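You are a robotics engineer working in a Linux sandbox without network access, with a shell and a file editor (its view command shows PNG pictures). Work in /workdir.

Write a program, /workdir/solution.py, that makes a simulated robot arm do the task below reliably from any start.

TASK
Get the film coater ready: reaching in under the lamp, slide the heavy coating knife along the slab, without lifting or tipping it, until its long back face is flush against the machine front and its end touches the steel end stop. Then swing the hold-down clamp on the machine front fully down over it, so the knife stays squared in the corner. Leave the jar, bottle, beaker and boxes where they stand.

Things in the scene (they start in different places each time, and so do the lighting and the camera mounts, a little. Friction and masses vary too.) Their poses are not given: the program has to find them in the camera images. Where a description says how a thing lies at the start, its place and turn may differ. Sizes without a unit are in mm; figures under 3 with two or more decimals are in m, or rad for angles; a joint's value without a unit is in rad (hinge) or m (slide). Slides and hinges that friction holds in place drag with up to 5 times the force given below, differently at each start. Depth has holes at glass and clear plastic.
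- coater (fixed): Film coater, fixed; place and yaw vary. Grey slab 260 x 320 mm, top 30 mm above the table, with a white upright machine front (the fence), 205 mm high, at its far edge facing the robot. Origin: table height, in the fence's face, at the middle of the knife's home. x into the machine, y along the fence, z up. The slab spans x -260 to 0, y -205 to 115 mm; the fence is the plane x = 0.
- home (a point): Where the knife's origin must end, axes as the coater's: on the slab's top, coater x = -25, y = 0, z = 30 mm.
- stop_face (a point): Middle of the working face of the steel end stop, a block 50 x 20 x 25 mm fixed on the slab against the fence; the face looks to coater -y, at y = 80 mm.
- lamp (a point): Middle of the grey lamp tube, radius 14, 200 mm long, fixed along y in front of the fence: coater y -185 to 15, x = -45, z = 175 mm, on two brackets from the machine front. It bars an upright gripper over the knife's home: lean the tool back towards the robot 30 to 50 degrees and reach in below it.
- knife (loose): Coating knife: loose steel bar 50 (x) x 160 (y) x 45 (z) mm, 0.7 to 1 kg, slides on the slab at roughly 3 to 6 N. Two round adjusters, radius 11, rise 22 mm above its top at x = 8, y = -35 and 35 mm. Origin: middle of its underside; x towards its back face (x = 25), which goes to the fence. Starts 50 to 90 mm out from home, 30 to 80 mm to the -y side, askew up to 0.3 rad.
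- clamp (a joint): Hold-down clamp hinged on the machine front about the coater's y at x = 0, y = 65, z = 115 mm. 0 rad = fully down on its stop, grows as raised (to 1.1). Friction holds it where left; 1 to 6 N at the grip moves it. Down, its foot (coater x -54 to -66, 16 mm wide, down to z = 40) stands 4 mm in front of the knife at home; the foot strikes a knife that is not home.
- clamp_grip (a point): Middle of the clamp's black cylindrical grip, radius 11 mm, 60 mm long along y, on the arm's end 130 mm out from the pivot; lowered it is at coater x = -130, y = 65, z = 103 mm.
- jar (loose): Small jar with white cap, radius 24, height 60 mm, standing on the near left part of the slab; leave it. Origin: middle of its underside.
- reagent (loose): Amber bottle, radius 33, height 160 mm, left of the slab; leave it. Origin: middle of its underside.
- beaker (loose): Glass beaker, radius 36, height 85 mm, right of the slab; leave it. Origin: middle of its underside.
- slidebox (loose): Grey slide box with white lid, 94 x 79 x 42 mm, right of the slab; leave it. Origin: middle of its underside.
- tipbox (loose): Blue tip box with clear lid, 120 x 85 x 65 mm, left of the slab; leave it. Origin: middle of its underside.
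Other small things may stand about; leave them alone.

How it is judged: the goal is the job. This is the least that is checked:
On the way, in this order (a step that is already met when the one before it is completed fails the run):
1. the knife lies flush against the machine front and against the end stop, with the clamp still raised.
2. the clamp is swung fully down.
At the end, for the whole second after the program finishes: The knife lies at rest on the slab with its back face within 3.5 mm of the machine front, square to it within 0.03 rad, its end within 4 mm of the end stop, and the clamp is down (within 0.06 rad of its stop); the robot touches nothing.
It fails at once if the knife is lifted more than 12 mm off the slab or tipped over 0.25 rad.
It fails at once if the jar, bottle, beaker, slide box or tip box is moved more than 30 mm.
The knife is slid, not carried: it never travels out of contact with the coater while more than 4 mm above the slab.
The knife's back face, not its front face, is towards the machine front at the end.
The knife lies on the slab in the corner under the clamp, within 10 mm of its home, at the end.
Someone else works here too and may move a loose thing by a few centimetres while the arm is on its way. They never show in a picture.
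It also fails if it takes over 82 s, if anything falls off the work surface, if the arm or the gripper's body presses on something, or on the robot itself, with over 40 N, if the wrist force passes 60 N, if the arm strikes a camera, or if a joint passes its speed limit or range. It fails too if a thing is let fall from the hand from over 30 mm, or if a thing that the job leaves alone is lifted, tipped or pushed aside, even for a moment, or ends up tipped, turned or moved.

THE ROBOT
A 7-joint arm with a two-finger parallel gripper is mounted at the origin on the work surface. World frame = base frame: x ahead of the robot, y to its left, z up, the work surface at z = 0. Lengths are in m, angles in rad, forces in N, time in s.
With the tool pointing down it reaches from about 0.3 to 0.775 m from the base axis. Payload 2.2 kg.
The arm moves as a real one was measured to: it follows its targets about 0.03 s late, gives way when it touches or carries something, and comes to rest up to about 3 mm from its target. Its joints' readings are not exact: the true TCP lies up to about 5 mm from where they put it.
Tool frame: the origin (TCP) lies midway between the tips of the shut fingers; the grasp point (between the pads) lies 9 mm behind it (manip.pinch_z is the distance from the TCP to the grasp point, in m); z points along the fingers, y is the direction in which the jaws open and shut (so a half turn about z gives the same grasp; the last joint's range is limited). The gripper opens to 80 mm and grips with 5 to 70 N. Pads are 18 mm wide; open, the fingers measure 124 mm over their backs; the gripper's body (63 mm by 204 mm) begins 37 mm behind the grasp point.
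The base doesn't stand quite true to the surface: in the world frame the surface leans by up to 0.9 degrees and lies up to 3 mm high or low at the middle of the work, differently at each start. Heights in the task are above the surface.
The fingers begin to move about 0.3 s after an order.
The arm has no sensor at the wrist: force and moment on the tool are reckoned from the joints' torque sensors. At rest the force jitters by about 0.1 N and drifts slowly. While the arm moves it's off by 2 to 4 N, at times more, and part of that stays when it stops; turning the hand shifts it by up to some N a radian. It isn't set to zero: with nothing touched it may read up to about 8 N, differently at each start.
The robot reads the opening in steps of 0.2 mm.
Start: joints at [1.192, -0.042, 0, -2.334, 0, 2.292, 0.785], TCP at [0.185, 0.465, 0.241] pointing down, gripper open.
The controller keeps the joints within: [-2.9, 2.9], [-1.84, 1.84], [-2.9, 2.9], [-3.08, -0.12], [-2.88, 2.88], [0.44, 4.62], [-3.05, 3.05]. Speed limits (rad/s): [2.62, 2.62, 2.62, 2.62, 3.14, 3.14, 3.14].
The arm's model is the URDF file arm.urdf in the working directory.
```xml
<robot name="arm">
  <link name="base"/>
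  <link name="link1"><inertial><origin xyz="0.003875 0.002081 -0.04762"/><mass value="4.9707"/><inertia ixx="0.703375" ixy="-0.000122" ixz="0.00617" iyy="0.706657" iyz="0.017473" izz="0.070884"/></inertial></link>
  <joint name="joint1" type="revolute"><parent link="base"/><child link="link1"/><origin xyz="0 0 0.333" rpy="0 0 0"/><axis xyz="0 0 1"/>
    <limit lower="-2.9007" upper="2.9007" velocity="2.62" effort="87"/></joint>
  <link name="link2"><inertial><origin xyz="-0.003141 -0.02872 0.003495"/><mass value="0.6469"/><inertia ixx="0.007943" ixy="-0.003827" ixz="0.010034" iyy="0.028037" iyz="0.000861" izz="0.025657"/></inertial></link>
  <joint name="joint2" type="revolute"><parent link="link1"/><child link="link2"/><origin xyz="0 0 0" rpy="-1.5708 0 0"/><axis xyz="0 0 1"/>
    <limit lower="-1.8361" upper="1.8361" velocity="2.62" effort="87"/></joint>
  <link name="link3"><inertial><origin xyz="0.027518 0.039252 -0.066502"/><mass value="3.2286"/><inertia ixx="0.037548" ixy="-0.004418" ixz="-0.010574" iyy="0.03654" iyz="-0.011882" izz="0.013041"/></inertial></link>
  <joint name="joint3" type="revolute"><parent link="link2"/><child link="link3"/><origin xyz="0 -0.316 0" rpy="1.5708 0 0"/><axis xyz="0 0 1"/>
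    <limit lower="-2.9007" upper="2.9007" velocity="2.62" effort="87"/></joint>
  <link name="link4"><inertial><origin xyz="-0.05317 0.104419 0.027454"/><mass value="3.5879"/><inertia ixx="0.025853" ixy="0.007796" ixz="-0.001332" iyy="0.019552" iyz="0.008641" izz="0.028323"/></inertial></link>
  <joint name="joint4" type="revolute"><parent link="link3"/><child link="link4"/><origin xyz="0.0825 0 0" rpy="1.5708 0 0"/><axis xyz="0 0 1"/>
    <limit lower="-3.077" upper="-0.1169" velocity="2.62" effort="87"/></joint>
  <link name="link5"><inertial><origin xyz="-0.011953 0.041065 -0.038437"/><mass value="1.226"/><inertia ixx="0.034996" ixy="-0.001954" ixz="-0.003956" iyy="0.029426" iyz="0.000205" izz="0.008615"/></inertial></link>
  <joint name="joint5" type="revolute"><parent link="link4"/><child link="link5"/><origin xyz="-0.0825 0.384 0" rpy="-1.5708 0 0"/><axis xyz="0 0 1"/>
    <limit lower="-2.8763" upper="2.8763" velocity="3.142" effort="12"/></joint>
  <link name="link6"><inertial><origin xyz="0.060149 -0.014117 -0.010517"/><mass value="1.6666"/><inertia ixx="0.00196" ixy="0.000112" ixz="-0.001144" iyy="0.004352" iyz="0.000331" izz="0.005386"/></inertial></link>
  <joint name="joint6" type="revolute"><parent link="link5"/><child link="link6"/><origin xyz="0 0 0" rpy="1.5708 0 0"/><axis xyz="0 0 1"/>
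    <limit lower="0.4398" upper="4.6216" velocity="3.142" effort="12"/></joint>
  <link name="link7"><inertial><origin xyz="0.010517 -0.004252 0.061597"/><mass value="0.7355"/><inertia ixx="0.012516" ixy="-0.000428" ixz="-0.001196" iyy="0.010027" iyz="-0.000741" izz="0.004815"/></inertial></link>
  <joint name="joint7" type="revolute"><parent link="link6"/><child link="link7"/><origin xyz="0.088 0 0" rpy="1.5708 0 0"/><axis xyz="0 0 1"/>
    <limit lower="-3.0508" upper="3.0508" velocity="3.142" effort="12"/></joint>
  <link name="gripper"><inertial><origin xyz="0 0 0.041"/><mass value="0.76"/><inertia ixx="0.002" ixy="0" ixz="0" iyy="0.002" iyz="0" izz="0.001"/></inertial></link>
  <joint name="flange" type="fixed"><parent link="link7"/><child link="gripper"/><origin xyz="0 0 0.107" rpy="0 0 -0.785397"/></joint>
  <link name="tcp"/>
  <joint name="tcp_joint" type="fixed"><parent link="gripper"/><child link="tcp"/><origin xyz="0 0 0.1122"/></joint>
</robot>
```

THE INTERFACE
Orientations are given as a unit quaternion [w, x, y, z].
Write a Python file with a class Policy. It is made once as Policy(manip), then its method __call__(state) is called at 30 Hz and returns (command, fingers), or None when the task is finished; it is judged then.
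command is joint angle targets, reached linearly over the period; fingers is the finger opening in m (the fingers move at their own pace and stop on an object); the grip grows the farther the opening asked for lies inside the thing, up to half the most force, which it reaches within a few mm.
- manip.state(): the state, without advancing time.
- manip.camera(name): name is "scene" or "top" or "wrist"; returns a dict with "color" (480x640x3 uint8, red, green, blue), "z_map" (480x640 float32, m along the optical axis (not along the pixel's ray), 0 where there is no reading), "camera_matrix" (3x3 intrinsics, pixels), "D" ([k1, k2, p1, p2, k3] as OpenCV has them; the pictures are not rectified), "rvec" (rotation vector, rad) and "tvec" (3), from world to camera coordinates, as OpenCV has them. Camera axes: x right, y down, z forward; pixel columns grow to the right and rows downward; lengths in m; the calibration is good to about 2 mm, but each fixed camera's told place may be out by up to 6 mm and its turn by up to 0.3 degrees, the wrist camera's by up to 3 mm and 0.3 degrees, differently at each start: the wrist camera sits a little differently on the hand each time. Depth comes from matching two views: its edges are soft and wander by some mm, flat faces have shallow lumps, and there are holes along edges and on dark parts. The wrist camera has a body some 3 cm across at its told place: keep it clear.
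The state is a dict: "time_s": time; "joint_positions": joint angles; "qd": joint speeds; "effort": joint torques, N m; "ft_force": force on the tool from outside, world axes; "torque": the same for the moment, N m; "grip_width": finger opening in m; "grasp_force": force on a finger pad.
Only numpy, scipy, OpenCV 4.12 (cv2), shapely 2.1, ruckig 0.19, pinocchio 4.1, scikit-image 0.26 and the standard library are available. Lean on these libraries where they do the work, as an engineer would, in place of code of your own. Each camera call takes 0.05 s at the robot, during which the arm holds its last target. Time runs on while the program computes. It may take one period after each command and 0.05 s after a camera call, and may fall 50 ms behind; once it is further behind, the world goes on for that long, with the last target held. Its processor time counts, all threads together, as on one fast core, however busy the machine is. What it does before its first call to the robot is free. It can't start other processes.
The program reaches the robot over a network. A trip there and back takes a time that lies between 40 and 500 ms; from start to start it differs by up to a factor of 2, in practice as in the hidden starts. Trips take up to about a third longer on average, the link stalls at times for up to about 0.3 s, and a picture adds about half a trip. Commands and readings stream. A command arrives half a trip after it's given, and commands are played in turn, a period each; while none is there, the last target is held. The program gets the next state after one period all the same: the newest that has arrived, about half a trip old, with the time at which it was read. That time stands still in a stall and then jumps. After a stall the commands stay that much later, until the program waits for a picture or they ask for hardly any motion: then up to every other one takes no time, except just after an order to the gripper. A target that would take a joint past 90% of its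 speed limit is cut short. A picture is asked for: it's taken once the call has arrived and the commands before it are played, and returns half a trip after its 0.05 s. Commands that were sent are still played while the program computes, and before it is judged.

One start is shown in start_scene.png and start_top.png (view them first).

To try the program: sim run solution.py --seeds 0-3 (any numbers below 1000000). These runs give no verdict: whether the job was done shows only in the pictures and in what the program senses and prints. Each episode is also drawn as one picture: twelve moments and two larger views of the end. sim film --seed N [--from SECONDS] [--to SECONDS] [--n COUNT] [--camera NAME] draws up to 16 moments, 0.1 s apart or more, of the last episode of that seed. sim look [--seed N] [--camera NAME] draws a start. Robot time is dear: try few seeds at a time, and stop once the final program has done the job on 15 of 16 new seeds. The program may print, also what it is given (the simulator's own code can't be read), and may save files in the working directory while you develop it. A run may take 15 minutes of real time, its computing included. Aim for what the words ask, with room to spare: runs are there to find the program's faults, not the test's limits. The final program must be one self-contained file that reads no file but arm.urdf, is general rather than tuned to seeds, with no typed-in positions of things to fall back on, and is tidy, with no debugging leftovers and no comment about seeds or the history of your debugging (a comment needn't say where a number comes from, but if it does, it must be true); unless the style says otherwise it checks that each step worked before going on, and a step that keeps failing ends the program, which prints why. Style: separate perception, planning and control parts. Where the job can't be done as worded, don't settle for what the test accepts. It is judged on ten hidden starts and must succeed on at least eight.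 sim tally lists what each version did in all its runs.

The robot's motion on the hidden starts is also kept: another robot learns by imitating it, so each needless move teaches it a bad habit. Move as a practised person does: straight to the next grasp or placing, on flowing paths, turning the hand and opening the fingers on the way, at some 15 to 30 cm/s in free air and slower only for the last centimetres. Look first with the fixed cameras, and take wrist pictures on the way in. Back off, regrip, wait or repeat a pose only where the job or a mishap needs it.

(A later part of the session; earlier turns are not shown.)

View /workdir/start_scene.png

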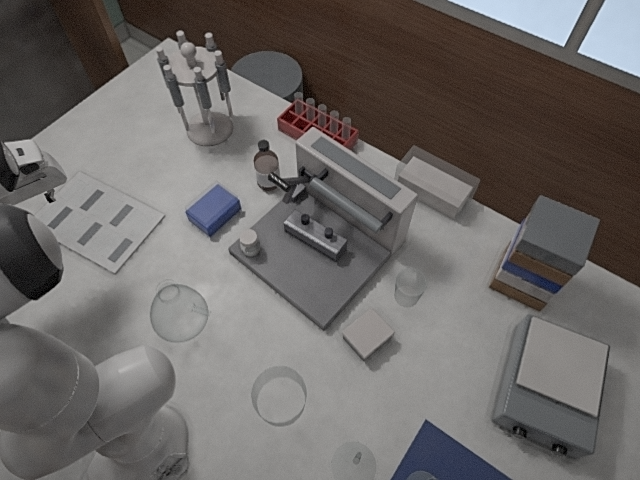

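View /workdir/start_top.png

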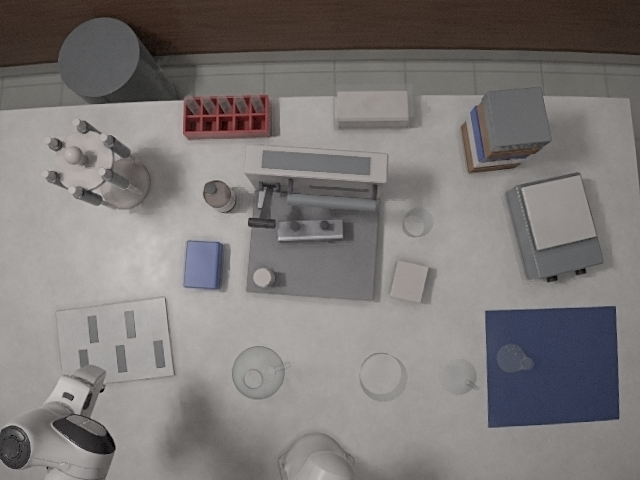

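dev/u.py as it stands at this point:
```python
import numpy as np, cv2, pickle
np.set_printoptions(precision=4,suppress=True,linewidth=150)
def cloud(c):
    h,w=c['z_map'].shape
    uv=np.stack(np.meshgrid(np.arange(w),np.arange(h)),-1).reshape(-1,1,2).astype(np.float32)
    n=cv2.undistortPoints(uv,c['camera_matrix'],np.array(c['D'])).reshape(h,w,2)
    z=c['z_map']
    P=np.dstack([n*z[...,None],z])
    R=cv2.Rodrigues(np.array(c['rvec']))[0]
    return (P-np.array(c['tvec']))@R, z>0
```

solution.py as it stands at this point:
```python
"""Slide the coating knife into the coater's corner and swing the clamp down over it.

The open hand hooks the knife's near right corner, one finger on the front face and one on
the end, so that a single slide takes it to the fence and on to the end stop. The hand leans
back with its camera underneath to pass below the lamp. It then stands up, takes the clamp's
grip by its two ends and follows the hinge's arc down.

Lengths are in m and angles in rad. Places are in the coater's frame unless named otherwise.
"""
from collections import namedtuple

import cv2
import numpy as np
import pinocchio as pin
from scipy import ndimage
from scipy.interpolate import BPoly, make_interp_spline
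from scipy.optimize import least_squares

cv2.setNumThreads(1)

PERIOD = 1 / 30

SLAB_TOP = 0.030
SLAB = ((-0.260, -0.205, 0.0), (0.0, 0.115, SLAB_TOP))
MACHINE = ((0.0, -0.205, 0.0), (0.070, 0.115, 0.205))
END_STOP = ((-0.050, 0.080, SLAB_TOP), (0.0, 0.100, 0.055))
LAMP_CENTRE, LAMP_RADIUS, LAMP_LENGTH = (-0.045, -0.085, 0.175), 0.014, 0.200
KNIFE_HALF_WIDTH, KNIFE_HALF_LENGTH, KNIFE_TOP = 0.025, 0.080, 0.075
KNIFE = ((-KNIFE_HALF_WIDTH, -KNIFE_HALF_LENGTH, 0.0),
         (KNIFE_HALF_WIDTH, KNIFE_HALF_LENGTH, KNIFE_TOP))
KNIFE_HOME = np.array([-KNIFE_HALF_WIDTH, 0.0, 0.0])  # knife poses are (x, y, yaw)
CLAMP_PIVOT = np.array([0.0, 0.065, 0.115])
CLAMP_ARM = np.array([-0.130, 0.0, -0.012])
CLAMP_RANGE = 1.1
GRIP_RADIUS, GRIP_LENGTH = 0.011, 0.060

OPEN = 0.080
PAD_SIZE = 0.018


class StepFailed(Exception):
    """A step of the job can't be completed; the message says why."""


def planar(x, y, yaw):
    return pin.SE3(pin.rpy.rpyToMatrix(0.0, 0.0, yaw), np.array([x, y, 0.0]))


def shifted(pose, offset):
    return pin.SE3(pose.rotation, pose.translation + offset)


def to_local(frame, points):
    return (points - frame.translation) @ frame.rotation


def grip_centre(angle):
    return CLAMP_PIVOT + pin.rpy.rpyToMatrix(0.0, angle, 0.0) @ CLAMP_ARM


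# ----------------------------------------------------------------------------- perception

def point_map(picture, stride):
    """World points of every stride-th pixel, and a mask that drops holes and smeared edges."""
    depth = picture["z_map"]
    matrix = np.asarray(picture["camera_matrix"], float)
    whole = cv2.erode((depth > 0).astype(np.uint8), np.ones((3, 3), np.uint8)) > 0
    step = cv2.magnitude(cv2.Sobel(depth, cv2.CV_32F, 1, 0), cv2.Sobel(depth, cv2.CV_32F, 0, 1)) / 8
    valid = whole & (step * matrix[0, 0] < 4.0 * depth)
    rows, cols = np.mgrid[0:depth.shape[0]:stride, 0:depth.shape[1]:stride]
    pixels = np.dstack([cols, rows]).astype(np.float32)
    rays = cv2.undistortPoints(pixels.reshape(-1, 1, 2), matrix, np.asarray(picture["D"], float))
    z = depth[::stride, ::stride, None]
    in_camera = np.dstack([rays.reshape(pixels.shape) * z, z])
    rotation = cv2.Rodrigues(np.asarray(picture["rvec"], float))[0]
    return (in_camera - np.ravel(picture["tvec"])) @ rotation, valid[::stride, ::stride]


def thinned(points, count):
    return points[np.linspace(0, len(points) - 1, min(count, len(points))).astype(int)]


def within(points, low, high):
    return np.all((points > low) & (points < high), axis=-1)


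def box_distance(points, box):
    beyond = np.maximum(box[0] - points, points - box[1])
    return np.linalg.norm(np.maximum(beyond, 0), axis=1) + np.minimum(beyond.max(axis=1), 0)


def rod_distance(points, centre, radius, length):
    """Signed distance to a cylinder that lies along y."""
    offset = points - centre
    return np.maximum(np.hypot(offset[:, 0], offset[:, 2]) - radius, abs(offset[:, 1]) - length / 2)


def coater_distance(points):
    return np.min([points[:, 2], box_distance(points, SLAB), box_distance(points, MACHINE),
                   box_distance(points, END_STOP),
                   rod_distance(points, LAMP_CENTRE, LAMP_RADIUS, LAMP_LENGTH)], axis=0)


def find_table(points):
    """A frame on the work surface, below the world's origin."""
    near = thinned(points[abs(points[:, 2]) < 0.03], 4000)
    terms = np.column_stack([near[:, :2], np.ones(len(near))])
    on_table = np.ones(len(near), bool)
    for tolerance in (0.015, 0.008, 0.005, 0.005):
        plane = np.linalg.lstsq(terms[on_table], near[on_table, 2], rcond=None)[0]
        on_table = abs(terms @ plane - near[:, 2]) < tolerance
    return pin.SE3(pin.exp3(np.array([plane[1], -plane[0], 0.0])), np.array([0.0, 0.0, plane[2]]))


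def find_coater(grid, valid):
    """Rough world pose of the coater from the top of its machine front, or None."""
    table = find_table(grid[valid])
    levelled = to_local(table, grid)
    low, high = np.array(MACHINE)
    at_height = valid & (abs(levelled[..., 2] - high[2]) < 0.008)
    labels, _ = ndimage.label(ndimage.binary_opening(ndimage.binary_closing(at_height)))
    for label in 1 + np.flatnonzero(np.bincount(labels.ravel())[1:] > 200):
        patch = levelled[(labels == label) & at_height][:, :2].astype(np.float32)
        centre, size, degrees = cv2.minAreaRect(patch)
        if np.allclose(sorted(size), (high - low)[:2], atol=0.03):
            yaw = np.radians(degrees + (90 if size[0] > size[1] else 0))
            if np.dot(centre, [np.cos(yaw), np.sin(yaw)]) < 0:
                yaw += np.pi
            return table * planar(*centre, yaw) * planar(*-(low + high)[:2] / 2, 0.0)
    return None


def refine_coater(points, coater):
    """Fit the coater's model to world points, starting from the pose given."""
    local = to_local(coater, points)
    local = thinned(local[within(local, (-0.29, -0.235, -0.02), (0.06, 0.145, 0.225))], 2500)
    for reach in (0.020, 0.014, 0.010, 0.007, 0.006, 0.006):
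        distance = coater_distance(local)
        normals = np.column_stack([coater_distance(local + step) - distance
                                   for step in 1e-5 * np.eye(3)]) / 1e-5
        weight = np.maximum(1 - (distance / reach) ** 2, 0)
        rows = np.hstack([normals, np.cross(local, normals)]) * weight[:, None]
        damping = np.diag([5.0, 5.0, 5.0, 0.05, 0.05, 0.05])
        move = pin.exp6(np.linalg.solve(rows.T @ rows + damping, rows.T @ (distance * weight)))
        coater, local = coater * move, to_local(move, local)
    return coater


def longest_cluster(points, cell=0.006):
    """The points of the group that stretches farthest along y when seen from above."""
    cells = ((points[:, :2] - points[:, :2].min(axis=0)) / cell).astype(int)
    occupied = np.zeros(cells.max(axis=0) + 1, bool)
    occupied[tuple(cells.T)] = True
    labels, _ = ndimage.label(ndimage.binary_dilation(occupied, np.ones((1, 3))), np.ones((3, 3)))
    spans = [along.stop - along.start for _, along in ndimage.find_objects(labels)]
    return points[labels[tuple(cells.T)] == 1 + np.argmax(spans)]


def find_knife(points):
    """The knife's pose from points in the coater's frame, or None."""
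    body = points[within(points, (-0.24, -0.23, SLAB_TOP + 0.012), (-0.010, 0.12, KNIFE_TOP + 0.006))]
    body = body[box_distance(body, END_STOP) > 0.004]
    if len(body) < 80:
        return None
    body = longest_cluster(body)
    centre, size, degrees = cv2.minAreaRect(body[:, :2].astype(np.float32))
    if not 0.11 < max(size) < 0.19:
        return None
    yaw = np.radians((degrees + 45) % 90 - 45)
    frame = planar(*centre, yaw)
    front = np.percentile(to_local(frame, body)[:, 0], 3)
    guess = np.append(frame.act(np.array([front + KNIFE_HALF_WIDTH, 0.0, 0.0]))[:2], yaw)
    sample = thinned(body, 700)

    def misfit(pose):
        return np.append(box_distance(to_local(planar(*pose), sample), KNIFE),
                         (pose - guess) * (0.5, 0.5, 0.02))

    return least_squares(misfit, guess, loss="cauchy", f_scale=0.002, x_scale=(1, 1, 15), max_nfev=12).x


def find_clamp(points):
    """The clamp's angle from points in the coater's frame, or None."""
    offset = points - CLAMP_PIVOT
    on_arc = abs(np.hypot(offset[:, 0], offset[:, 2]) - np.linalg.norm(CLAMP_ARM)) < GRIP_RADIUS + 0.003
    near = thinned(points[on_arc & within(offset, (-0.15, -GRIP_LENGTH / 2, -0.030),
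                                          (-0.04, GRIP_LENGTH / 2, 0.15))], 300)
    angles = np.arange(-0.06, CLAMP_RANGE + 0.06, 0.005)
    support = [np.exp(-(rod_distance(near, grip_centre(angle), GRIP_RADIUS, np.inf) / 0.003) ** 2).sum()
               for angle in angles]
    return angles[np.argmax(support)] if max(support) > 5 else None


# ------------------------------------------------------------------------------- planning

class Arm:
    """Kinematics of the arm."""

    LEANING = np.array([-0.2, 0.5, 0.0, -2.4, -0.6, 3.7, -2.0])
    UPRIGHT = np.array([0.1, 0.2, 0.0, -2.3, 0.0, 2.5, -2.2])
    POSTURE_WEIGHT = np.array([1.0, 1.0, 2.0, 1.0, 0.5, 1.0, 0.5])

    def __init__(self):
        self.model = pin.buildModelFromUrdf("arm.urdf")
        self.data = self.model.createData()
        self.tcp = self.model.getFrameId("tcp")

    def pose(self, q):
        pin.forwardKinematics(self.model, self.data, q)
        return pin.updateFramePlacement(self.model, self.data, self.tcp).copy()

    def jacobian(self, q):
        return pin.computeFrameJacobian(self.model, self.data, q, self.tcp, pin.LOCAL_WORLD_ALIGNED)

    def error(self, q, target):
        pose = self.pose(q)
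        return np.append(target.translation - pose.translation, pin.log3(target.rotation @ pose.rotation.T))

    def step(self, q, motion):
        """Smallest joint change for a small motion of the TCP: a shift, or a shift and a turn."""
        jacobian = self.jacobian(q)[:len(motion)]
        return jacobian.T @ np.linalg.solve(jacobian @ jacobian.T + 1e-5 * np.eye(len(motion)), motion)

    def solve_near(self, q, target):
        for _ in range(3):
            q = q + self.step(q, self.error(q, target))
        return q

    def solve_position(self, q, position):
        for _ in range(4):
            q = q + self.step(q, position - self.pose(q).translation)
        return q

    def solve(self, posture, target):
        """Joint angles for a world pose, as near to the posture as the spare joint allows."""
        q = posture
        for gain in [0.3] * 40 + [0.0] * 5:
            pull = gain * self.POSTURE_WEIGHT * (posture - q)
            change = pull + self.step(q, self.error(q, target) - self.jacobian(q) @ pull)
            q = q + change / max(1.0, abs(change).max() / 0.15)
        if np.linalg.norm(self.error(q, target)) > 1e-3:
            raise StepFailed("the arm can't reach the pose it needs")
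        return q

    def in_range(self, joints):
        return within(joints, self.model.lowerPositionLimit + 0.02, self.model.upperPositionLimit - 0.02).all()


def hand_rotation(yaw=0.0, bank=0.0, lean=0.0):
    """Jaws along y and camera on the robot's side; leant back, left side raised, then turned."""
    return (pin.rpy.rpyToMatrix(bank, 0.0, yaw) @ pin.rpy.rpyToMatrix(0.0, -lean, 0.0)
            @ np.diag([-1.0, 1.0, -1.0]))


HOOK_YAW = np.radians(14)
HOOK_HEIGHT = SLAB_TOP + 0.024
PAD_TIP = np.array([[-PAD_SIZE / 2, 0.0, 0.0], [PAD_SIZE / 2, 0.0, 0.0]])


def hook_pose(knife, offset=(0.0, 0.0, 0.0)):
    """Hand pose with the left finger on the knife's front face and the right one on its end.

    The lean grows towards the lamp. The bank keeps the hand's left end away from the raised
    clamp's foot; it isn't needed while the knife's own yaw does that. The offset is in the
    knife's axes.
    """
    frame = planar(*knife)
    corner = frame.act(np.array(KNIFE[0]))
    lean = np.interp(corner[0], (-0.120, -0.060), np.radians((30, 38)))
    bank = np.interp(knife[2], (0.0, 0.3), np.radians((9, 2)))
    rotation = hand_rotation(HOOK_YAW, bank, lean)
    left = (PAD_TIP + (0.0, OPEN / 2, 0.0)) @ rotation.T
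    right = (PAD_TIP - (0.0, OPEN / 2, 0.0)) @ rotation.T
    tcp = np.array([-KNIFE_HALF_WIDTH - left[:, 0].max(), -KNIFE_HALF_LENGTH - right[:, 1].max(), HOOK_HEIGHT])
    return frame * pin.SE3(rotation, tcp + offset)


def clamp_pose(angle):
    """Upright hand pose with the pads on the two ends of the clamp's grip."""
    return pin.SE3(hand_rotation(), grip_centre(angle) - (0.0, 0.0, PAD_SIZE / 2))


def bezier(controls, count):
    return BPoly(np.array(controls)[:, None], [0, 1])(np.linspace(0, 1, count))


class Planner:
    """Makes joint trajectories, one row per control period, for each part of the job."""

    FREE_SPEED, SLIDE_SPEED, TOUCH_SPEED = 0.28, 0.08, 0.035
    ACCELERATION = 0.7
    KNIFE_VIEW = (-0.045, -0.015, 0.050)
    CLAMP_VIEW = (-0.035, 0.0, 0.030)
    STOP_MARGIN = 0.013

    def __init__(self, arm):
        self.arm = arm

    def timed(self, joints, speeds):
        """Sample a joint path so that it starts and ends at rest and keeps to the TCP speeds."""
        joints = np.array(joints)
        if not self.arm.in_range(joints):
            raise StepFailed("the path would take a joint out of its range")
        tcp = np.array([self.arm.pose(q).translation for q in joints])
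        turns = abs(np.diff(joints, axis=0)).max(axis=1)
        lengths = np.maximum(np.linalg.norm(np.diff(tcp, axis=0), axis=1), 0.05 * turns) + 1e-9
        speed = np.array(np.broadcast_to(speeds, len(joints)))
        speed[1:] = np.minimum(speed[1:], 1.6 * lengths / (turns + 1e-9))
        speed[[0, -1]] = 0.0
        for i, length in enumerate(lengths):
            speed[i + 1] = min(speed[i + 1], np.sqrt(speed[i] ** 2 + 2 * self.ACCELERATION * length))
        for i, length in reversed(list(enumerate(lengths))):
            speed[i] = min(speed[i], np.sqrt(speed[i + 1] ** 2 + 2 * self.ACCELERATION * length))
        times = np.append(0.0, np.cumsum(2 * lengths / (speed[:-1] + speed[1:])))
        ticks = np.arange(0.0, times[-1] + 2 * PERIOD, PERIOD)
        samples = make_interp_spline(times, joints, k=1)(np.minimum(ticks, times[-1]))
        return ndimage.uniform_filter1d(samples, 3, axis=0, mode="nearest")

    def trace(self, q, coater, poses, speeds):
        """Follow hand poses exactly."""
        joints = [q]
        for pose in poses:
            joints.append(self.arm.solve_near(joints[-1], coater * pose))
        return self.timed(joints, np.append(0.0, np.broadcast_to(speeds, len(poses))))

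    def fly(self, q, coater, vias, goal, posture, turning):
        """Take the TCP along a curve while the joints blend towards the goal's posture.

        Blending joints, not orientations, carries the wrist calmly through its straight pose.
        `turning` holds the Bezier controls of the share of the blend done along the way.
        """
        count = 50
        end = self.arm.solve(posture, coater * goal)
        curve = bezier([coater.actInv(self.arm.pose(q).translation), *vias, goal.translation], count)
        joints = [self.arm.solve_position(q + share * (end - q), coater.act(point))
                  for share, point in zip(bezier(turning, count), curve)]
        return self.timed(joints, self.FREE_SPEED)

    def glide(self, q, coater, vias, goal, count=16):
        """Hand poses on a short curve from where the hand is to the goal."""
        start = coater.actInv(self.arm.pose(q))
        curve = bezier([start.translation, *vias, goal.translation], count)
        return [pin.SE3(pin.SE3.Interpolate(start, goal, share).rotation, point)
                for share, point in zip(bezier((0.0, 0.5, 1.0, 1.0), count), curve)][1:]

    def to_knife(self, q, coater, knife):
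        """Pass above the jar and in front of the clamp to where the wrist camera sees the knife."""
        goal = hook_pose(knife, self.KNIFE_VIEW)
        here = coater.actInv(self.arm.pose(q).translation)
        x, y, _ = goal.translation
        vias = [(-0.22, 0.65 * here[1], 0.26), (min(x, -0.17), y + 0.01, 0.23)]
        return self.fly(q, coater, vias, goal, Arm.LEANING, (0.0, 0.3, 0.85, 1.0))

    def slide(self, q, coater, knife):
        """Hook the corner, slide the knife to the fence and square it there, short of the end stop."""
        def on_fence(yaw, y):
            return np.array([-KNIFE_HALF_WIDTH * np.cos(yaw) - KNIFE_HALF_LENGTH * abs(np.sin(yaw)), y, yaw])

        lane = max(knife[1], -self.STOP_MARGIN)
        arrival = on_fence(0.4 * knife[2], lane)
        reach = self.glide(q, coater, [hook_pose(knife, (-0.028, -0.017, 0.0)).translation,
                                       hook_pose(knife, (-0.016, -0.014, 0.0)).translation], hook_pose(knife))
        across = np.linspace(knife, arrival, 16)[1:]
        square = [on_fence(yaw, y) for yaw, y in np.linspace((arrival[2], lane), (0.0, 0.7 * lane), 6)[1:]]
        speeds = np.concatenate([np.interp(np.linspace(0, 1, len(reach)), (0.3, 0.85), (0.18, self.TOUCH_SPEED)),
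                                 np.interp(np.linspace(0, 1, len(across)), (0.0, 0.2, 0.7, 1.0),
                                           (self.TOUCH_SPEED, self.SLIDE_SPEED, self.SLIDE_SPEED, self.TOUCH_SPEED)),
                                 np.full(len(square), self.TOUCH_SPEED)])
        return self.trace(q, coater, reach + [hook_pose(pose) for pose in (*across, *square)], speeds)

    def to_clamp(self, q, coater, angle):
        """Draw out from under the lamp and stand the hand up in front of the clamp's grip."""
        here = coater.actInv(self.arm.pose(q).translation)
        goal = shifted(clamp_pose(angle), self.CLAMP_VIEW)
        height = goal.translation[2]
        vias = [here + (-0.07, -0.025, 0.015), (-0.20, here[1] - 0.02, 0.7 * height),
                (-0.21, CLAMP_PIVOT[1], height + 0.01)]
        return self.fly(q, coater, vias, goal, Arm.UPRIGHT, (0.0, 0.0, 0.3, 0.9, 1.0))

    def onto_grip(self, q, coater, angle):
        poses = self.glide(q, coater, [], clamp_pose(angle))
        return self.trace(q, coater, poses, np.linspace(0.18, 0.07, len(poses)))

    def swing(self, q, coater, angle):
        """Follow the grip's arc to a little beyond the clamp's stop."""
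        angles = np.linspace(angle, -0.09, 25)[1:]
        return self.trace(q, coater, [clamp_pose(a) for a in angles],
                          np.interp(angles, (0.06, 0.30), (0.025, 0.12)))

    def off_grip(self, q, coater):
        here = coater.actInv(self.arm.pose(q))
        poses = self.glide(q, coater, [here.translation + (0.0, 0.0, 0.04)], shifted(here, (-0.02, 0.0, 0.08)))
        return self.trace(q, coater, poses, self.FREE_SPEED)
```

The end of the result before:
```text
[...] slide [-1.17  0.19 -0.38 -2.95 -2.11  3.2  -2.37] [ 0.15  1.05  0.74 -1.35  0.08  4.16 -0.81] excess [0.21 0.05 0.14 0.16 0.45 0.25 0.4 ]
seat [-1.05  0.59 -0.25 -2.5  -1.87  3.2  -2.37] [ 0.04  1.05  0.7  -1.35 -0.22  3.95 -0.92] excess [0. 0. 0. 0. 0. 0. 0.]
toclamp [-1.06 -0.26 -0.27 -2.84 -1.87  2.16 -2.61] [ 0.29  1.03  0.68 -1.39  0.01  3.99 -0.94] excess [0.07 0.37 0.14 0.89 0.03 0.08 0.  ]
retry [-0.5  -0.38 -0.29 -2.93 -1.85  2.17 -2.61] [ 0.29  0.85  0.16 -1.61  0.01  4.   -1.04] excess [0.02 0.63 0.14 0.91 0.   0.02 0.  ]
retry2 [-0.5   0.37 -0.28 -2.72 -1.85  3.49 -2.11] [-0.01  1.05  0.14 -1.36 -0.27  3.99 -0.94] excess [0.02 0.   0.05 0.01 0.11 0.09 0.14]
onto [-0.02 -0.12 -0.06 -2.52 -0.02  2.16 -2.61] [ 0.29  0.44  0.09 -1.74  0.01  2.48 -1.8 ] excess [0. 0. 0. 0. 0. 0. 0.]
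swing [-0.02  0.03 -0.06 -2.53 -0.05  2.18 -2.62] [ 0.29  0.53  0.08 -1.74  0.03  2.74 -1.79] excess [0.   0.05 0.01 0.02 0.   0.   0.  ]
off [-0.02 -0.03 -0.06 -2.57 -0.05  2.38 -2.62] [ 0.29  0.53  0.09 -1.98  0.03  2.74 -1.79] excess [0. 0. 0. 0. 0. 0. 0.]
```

```bash
cd /workdir; python3 - <<'E'
s=open('solution.py').read()
s=s.replace("(-0.120, -0.060), np.radians((30, 38))","(-0.135, -0.065), np.radians((25, 39))").replace("(0.0, 0.3, 0.85, 1.0)","(0.0, 0.3, 0.75, 1.0)").replace("np.radians((9, 2))","np.radians((11, 3))").replace("np.radians(14)","np.radians(15)")
open('solution.py','w').write(s)
E
cat > dev/explore_tail.py <<'E'

import pickle
class Policy:
    def __init__(s,m):
        s.m=m;s.arm=Arm();s.pl=Planner(s.arm);s.g=s.job();s.log=[];s.pics={};s.ph=''
    def __call__(s,st):
        s.st=st
        try: r=next(s.g,None)
        except Exception as e:
            import traceback;print(traceback.format_exc());r=None
        if r is None: pickle.dump(dict(log=s.log,pics=s.pics,C=s.C.homogeneous,C0=s.C0.homogeneous),open(f'data/e{s.id}.pkl','wb'))
        else: s.log.append((s.ph,r,st))
        return r
    def look(s,name,tag):
        p=s.m.camera(name);st=s.m.state();s.pics[tag]=(p,st);g,v=point_map(p,2 if name!='wrist' else 4)
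        if name=='wrist':
            v=v&~within(to_local(s.arm.pose(st['joint_positions']),g),(-.025,-.11,-.2),(.025,.11,.006))
        return g,v
    def F(s): return (s.st['ft_force']-s.f0)@s.C.rotation
    def play(s,ph,tr,stop=lambda:False):
        s.ph=ph
        for q in tr:
            if stop(): print(ph,'stopped',s.F());return
            s.q=q;yield q,s.w
    def job(s):
        s.q=np.array(s.st['joint_positions']);s.w=OPEN;pl=s.pl
        g,v=s.look('top','top');s.id=int(abs(s.pics['top'][0]['tvec'][0])*1e6)
        s.C0=s.C=C=refine_coater(g[v],find_coater(g,v));L=to_local(C,g[v]);k=find_knife(L);a=find_clamp(L);print(C.translation,k,a)
        yield from s.play('toknife',pl.to_knife(s.q,C,k))
        g,v=s.look('wrist','w1');s.C=C=refine_coater(g[v],C);k=find_knife(to_local(C,g[v]));print(C.translation,k)
        s.look('wrist','w1b');s.look('scene','s1');s.look('top','t1')
        s.f0=s.m.state()['ft_force'];hard=lambda:np.linalg.norm(s.F())>22
        yield from s.play('slide',pl.slide(s.q,C,k),hard)
        yield from s.play('seaty',pl.trace(s.q,C,pl.glide(s.q,C,[],hook_pose(KNIFE_HOME,(0,.018,0))),.02),hard)
        yield from s.play('hold',[s.q]*8)
        h=C.actInv(s.arm.pose(s.q))
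        yield from s.play('seatx',pl.trace(s.q,C,pl.glide(s.q,C,[],shifted(h,(.01,-.003,0))),.015),lambda:s.F()[0]<-22)
        yield from s.play('hold',[s.q]*8)
        s.look('wrist','w2')
        yield from s.play('toclamp',pl.to_clamp(s.q,C,a))
        g,v=s.look('wrist','w3');C2=refine_coater(g[v],C);L=to_local(C2,g[v]);k=find_knife(L);a2=find_clamp(L);print(C2.translation,k,a2)
        s.look('scene','s3')
        if k is None or np.abs(k-KNIFE_HOME)[:2].max()>.006:return
        a=a if a2 is None else a2
        yield from s.play('onto',pl.onto_grip(s.q,C2,a))
        s.f0=s.m.state()['ft_force'];s.w=.04
        yield from s.play('close',[s.q]*25)
        yield from s.play('swing',pl.swing(s.q,C2,a),lambda:np.linalg.norm(s.F())>38)
        yield from s.play('hold',[s.q]*5)
        s.w=OPEN
        yield from s.play('open',[s.q]*20)
        yield from s.play('off',pl.off_grip(s.q,C2))
        g,v=s.look('wrist','w4');C2=refine_coater(g[v],C2);L=to_local(C2,g[v]);print(C2.translation,find_knife(L),find_clamp(L));s.look('scene','s4')
E
cat solution.py dev/explore_tail.py > dev/explore.py; sim run dev/explore.py --seeds 0-1; ls data pics
```

```text
seed 0: ran (12.6 s, 0.06 s of it while the program computed)
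  peaks (forces smoothed over 0.04 s; joint_speed as a share of its limit): {'wrist_N': 26.22, 'joint_speed': 0.58}
  printed:
    [ 0.68018371 -0.06458204  0.00225372] [-0.08018251 -0.0378459   0.13610792] 0.8799999999999994
    [ 0.67821295 -0.06430099  0.00219762] [-0.08223247 -0.03225786  0.13698032]
    [ 0.67553272 -0.06127787  0.00132105] [-0.04467211 -0.00861671 -0.21959701] 0.8949999999999996
seed 1: ran (12.46 s, 0.06 s of it while the program computed)
  peaks (forces smoothed over 0.04 s; joint_speed as a share of its limit): {'wrist_N': 27.58, 'joint_speed': 0.57}
  printed:
    [ 0.63230643  0.09961687 -0.00147705] [-0.10548152 -0.06023223 -0.10824886] 0.6949999999999996
    [ 0.63973783  0.09193769 -0.00301618] [-0.10254126 -0.06312452 -0.05541317]
    [ 0.63567162  0.09218549 -0.003481  ] [-0.0476379 -0.0114959 -0.2565106] 0.7149999999999996
seed 0 drawn, picture: /workdir/pics/film_8_0.png
seed 1 drawn, picture: /workdir/pics/film_8_1.png
2 run
data:
e33856.pkl
e56020.pkl
s0.pkl
s1.pkl
s2.pkl
s3.pkl
s4.pkl
s5.pkl

pics:
a.png
b.png
c.png
d.png
film_8_0.png
film_8_1.png
```

View /workdir/pics/film_8_0.png

```bash
cd /workdir; cat > dev/lg.py <<'E'
import sys;sys.path.insert(0,'.')
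from u import *
from solution import *
np.set_printoptions(precision=1,suppress=True,linewidth=170,floatmode='fixed',sign=' ')
d=pickle.load(open(sys.argv[1],'rb'));C=pin.SE3(d['C']);arm=Arm();f0=None;last=None
for i,(ph,(q,w),st) in enumerate(d['log']):
    if ph!=last and ph in('slide','close') or f0 is None:f0=st['ft_force']
    last=ph
    if i%int(sys.argv[2])==0 and (len(sys.argv)<4 or ph in sys.argv[3].split(',')):
        a=C.actInv(arm.pose(q).translation)*1e3;b=C.actInv(arm.pose(st['joint_positions']).translation)*1e3
        print(ph.ljust(8),f"{st['time_s']:.2f}",a,b-a,(st['ft_force']-f0)@C.rotation,f"{st['grip_width']*1e3:.1f} {st['grasp_force']:.1f}")
E
python3 dev/lg.py data/e56020.pkl 2 slide,seaty,hold,seatx
python3 - <<'E'
import pickle,cv2,numpy as np
r=[]
for f in('56020','33856'):
    d=pickle.load(open(f'/workdir/data/e{f}.pkl','rb'))['pics']
    r.append(np.hstack([d[k][0]['color'][::-1,::-1,::-1] for k in('w1','w2','w3')]))
    z=np.hstack([d[k][0]['z_map'][::-1,::-1] for k in('w1','w2','w3')]);im=cv2.applyColorMap(np.clip(z/.45*255,0,255).astype(np.uint8),cv2.COLORMAP_TURBO);im[z==0]=0;r.append(im)
cv2.imwrite('/workdir/pics/a.png',np.vstack(r))
E
```

View /workdir/pics/a.png

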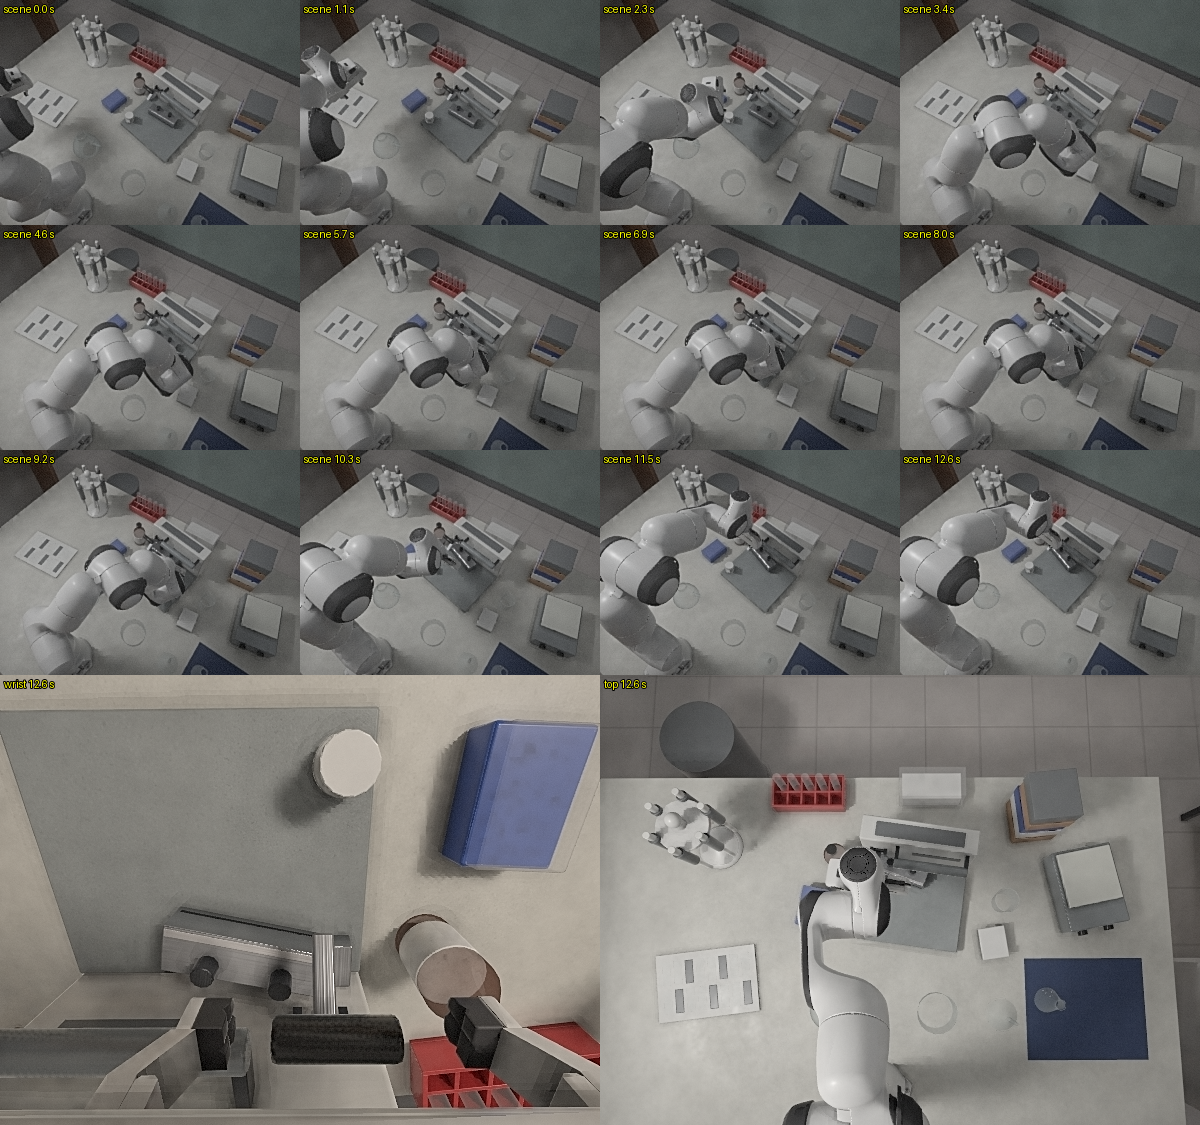

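```text
slide    3.97 [-135.5 -105.4  102.0] [-0.3 -0.3  2.1] [-0.7  0.0 -0.1] 80.0 0.0
slide    4.03 [-134.6 -104.9   98.3] [-1.3 -0.9  5.7] [-0.9  0.0  0.3] 80.0 0.0
slide    4.10 [-133.3 -104.2   93.7] [-2.8 -1.2  9.4] [-0.9 -0.1  0.8] 80.0 0.0
slide    4.17 [-130.7 -102.7   85.5] [-5.0 -2.2 14.3] [-0.7  0.5  0.7] 80.0 0.0
slide    4.23 [-126.8 -100.5   75.1] [-7.6 -3.6 19.2] [ 0.6 -0.2  1.2] 80.0 0.0
slide    4.30 [-121.6  -97.5   65.3] [-10.4  -5.3  20.7] [ 1.0 -0.1 -0.1] 80.0 0.0
slide    4.37 [-115.9  -93.8   58.8] [-12.4  -6.8  16.0] [-0.9 -1.1 -1.4] 80.0 0.0
slide    4.43 [-111.0  -90.2   55.8] [-12.4  -6.8   7.2] [ 0.1  0.6 -1.8] 80.0 0.0
slide    4.50 [-107.5  -87.2   54.6] [-10.0  -5.3  -0.1] [ 1.1 -0.4 -1.3] 80.0 0.0
slide    4.57 [-105.0  -85.0   54.2] [-6.5 -3.8 -2.5] [ 1.0 -0.0 -1.3] 80.0 0.0
slide    4.63 [-103.2  -83.1   54.1] [-3.2 -3.0 -0.8] [ 0.2  0.0  0.5] 80.0 0.0
slide    4.70 [-101.5  -81.4   54.0] [-1.8 -2.2  0.8] [ 0.3  0.5  0.9] 80.0 0.0
slide    4.77 [-99.9 -79.7  54.0] [-2.4 -2.3  1.0] [ 0.1 -0.0 -0.1] 80.0 0.0
slide    4.83 [-98.3 -78.1  54.0] [-3.4 -2.8  0.9] [-0.2 -0.2 -0.1] 80.0 0.0
slide    4.90 [-96.2 -77.0  54.0] [-4.3 -2.9  0.7] [-0.3 -0.2 -0.4] 80.0 0.0
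slide    4.97 [-93.9 -76.0  54.0] [-5.0 -2.9  0.6] [-0.9 -1.3 -0.3] 80.0 0.5
slide    5.03 [-91.0 -74.8  54.0] [-5.9 -3.2  0.8] [-1.6 -1.5 -1.0] 80.0 1.1
slide    5.10 [-87.1 -73.1  54.0] [-7.6 -3.4  0.7] [-2.3 -1.2 -0.7] 80.0 1.1
slide    5.17 [-82.5 -71.2  54.0] [-8.9 -3.7  0.6] [-2.5 -1.8 -0.5] 80.0 1.0
slide    5.23 [-77.6 -69.1  54.0] [-9.7 -4.1  0.4] [-1.8 -1.1 -0.4] 80.0 1.0
slide    5.30 [-72.6 -67.0  54.0] [-9.8 -4.4  0.3] [-0.8 -0.2 -1.9] 80.0 1.0
slide    5.37 [-67.7 -64.9  54.0] [-9.7 -4.6  0.1] [-1.2  0.2 -1.4] 80.0 1.0
slide    5.43 [-62.9 -62.9  54.0] [-9.5 -4.5 -0.2] [-0.8 -1.1 -1.5] 80.0 1.1
slide    5.50 [-58.5 -61.0  54.0] [-9.1 -4.3 -0.4] [-0.5 -0.5 -2.1] 80.0 1.1
slide    5.57 [-54.8 -59.5  54.0] [-8.8 -3.5 -0.6] [-0.2 -0.8 -1.4] 80.0 1.1
slide    5.63 [-51.7 -58.2  54.0] [-8.5 -2.8 -0.8] [-1.9  0.5 -2.2] 80.0 1.4
slide    5.70 [-49.4 -57.0  54.0] [-7.0 -2.9 -0.7] [-0.7 -0.3 -3.0] 80.0 1.2
slide    5.76 [-48.1 -55.1  54.0] [-5.0 -3.8 -0.6] [ 0.2  0.4 -2.7] 80.0 1.0
slide    5.83 [-47.3 -53.1  54.0] [-2.6 -4.5 -0.5] [-1.2  1.2 -2.7] 80.0 1.2
slide    5.90 [-46.9 -52.1  54.0] [-1.7 -4.2 -0.6] [-1.6  0.2 -1.7] 80.0 1.6
seaty    5.97 [-46.9 -51.8  54.0] [-0.7 -2.8 -1.0] [-0.7 -0.9 -0.3] 80.0 1.7
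seaty    6.03 [-46.9 -51.3  54.0] [-0.3 -1.8 -1.1] [-0.7  0.1 -0.4] 80.0 1.4
seaty    6.10 [-46.9 -50.6  54.0] [-0.3 -1.8 -0.9] [ 0.2  0.9 -2.0] 80.0 1.0
seaty    6.17 [-46.9 -49.7  54.0] [-0.3 -2.7 -0.9] [ 0.1  0.9 -2.2] 80.0 0.8
seaty    6.23 [-46.9 -48.4  54.0] [-0.3 -3.9 -0.9] [ 0.2 -0.1 -2.1] 80.0 1.1
seaty    6.30 [-46.9 -47.1  54.0] [-0.3 -5.0 -1.0] [-0.2 -0.4 -1.9] 80.0 1.3
seaty    6.37 [-46.9 -45.7  54.0] [-0.3 -5.4 -1.0] [ 0.2 -0.4 -1.7] 80.0 1.2
seaty    6.43 [-46.9 -44.4  54.0] [-0.3 -5.0 -0.9] [ 0.0 -0.4 -1.3] 80.0 1.0
seaty    6.50 [-46.9 -43.1  54.0] [-0.3 -4.5 -1.0] [-0.5 -0.2 -0.8] 80.0 1.1
seaty    6.57 [-46.9 -41.7  54.0] [-0.3 -4.2 -0.9] [-0.6 -0.4 -1.3] 80.0 1.0
seaty    6.63 [-46.9 -40.4  54.0] [-0.3 -4.3 -0.9] [-0.7 -0.1 -0.9] 80.0 1.0
seaty    6.70 [-46.9 -39.1  54.0] [-0.3 -4.5 -1.0] [-0.5  0.2 -1.1] 80.0 1.1
seaty    6.77 [-46.9 -37.7  54.0] [-0.3 -4.8 -1.0] [-0.9 -0.2 -1.3] 80.0 1.1
seaty    6.83 [-46.9 -36.4  54.0] [-0.3 -4.9 -1.0] [-2.3 -2.5 -0.9] 80.0 2.7
seaty    6.90 [-46.9 -35.1  54.0] [-0.3 -6.1 -1.0] [-1.7 -2.2 -1.1] 80.0 2.3
seaty    6.97 [-46.9 -33.7  54.0] [-0.3 -7.3 -1.0] [-2.1 -3.7 -1.0] 80.0 3.0
seaty    7.03 [-46.9 -32.4  54.0] [-0.2 -8.5 -1.1] [-2.1 -5.4 -1.0] 80.0 3.8
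seaty    7.10 [-46.9 -31.1  54.0] [-0.2 -9.6 -1.1] [-2.6 -6.4 -0.8] 80.2 4.5
seaty    7.16 [-46.9 -29.7  54.0] [ -0.2 -10.8  -1.1] [-2.7 -7.8 -0.4] 80.2 5.2
seaty    7.23 [-46.9 -28.4  54.0] [ -0.2 -12.0  -1.2] [-2.5 -9.2 -0.6] 80.2 6.1
seaty    7.30 [-46.9 -27.1  54.0] [ -0.1 -13.2  -1.2] [ -2.5 -11.0  -0.7] 80.2 6.9
seaty    7.37 [-46.9 -26.2  54.0] [ -0.1 -13.9  -1.3] [ -2.8 -12.4  -0.7] 80.2 7.7
seaty    7.43 [-46.9 -25.5  54.0] [ -0.1 -14.5  -1.3] [ -2.5 -14.1  -0.6] 80.2 8.4
seaty    7.50 [-46.9 -25.0  54.0] [ -0.1 -15.0  -1.3] [ -2.3 -14.9  -0.6] 80.2 8.9
seaty    7.57 [-46.9 -24.8  54.0] [ -0.1 -15.1  -1.3] [ -2.3 -15.3  -0.5] 80.2 9.2
hold     7.63 [-46.9 -24.8  54.0] [ -0.0 -15.0  -1.4] [ -2.2 -15.6  -0.7] 80.2 9.4
hold     7.70 [-46.9 -24.8  54.0] [ -0.1 -15.0  -1.4] [ -2.2 -15.6  -0.7] 80.2 9.4
hold     7.77 [-46.9 -24.8  54.0] [ -0.0 -15.0  -1.4] [ -2.0 -15.5  -0.8] 80.2 9.4
hold     7.83 [-46.9 -24.8  54.0] [ -0.1 -15.0  -1.4] [ -2.2 -15.5  -0.7] 80.2 9.4
seatx    7.90 [-46.6 -24.9  54.0] [ -0.3 -15.0  -1.4] [ -2.2 -15.4  -0.9] 80.2 9.4
seatx    7.97 [-46.0 -25.1  54.0] [ -0.9 -14.8  -1.3] [ -2.2 -15.5  -0.8] 80.2 9.4
seatx    8.03 [-45.1 -25.4  54.0] [ -1.8 -14.5  -1.4] [ -2.3 -15.4  -0.6] 80.2 9.3
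seatx    8.10 [-44.2 -25.6  54.0] [ -2.7 -14.3  -1.4] [ -3.2 -14.4  -0.3] 80.2 9.1
seatx    8.17 [-43.2 -25.9  54.0] [ -3.6 -14.0  -1.4] [ -4.9 -14.8   0.1] 80.2 9.2
seatx    8.23 [-42.3 -26.2  54.0] [ -4.5 -13.8  -1.3] [ -6.8 -14.8   0.8] 80.2 9.3
seatx    8.30 [-41.3 -26.5  54.0] [ -5.4 -13.5  -1.3] [ -7.9 -14.2   0.3] 80.2 9.1
seatx    8.37 [-40.4 -26.8  54.0] [ -6.2 -13.3  -1.3] [-10.1 -14.3   1.3] 80.2 9.2
seatx    8.43 [-39.4 -27.1  54.0] [ -7.1 -13.1  -1.2] [-12.4 -14.0   2.5] 80.2 9.1
seatx    8.50 [-38.4 -27.4  54.0] [ -8.0 -12.8  -1.2] [-14.0 -13.2   3.3] 80.2 9.0
seatx    8.57 [-37.6 -27.6  54.0] [ -8.8 -12.6  -1.2] [-16.3 -12.9   4.4] 80.2 9.0
seatx    8.63 [-37.1 -27.8  54.0] [ -9.3 -12.5  -1.2] [-18.4 -12.9   4.8] 80.2 9.0
seatx    8.70 [-36.9 -27.8  54.0] [ -9.2 -12.5  -1.1] [-19.9 -12.8   5.4] 80.2 9.8
hold     8.77 [-36.9 -27.8  54.0] [ -9.0 -12.5  -1.1] [-19.3 -12.6   4.9] 80.2 10.1
hold     8.83 [-36.9 -27.8  54.0] [ -9.0 -12.5  -1.1] [-19.9 -12.6   5.6] 80.2 10.0
hold     8.90 [-36.9 -27.8  54.0] [ -9.0 -12.5  -1.1] [-20.0 -12.7   5.6] 80.2 10.1
hold     8.97 [-36.9 -27.8  54.0] [ -9.0 -12.5  -1.1] [-20.0 -12.7   5.8] 80.2 10.1
```

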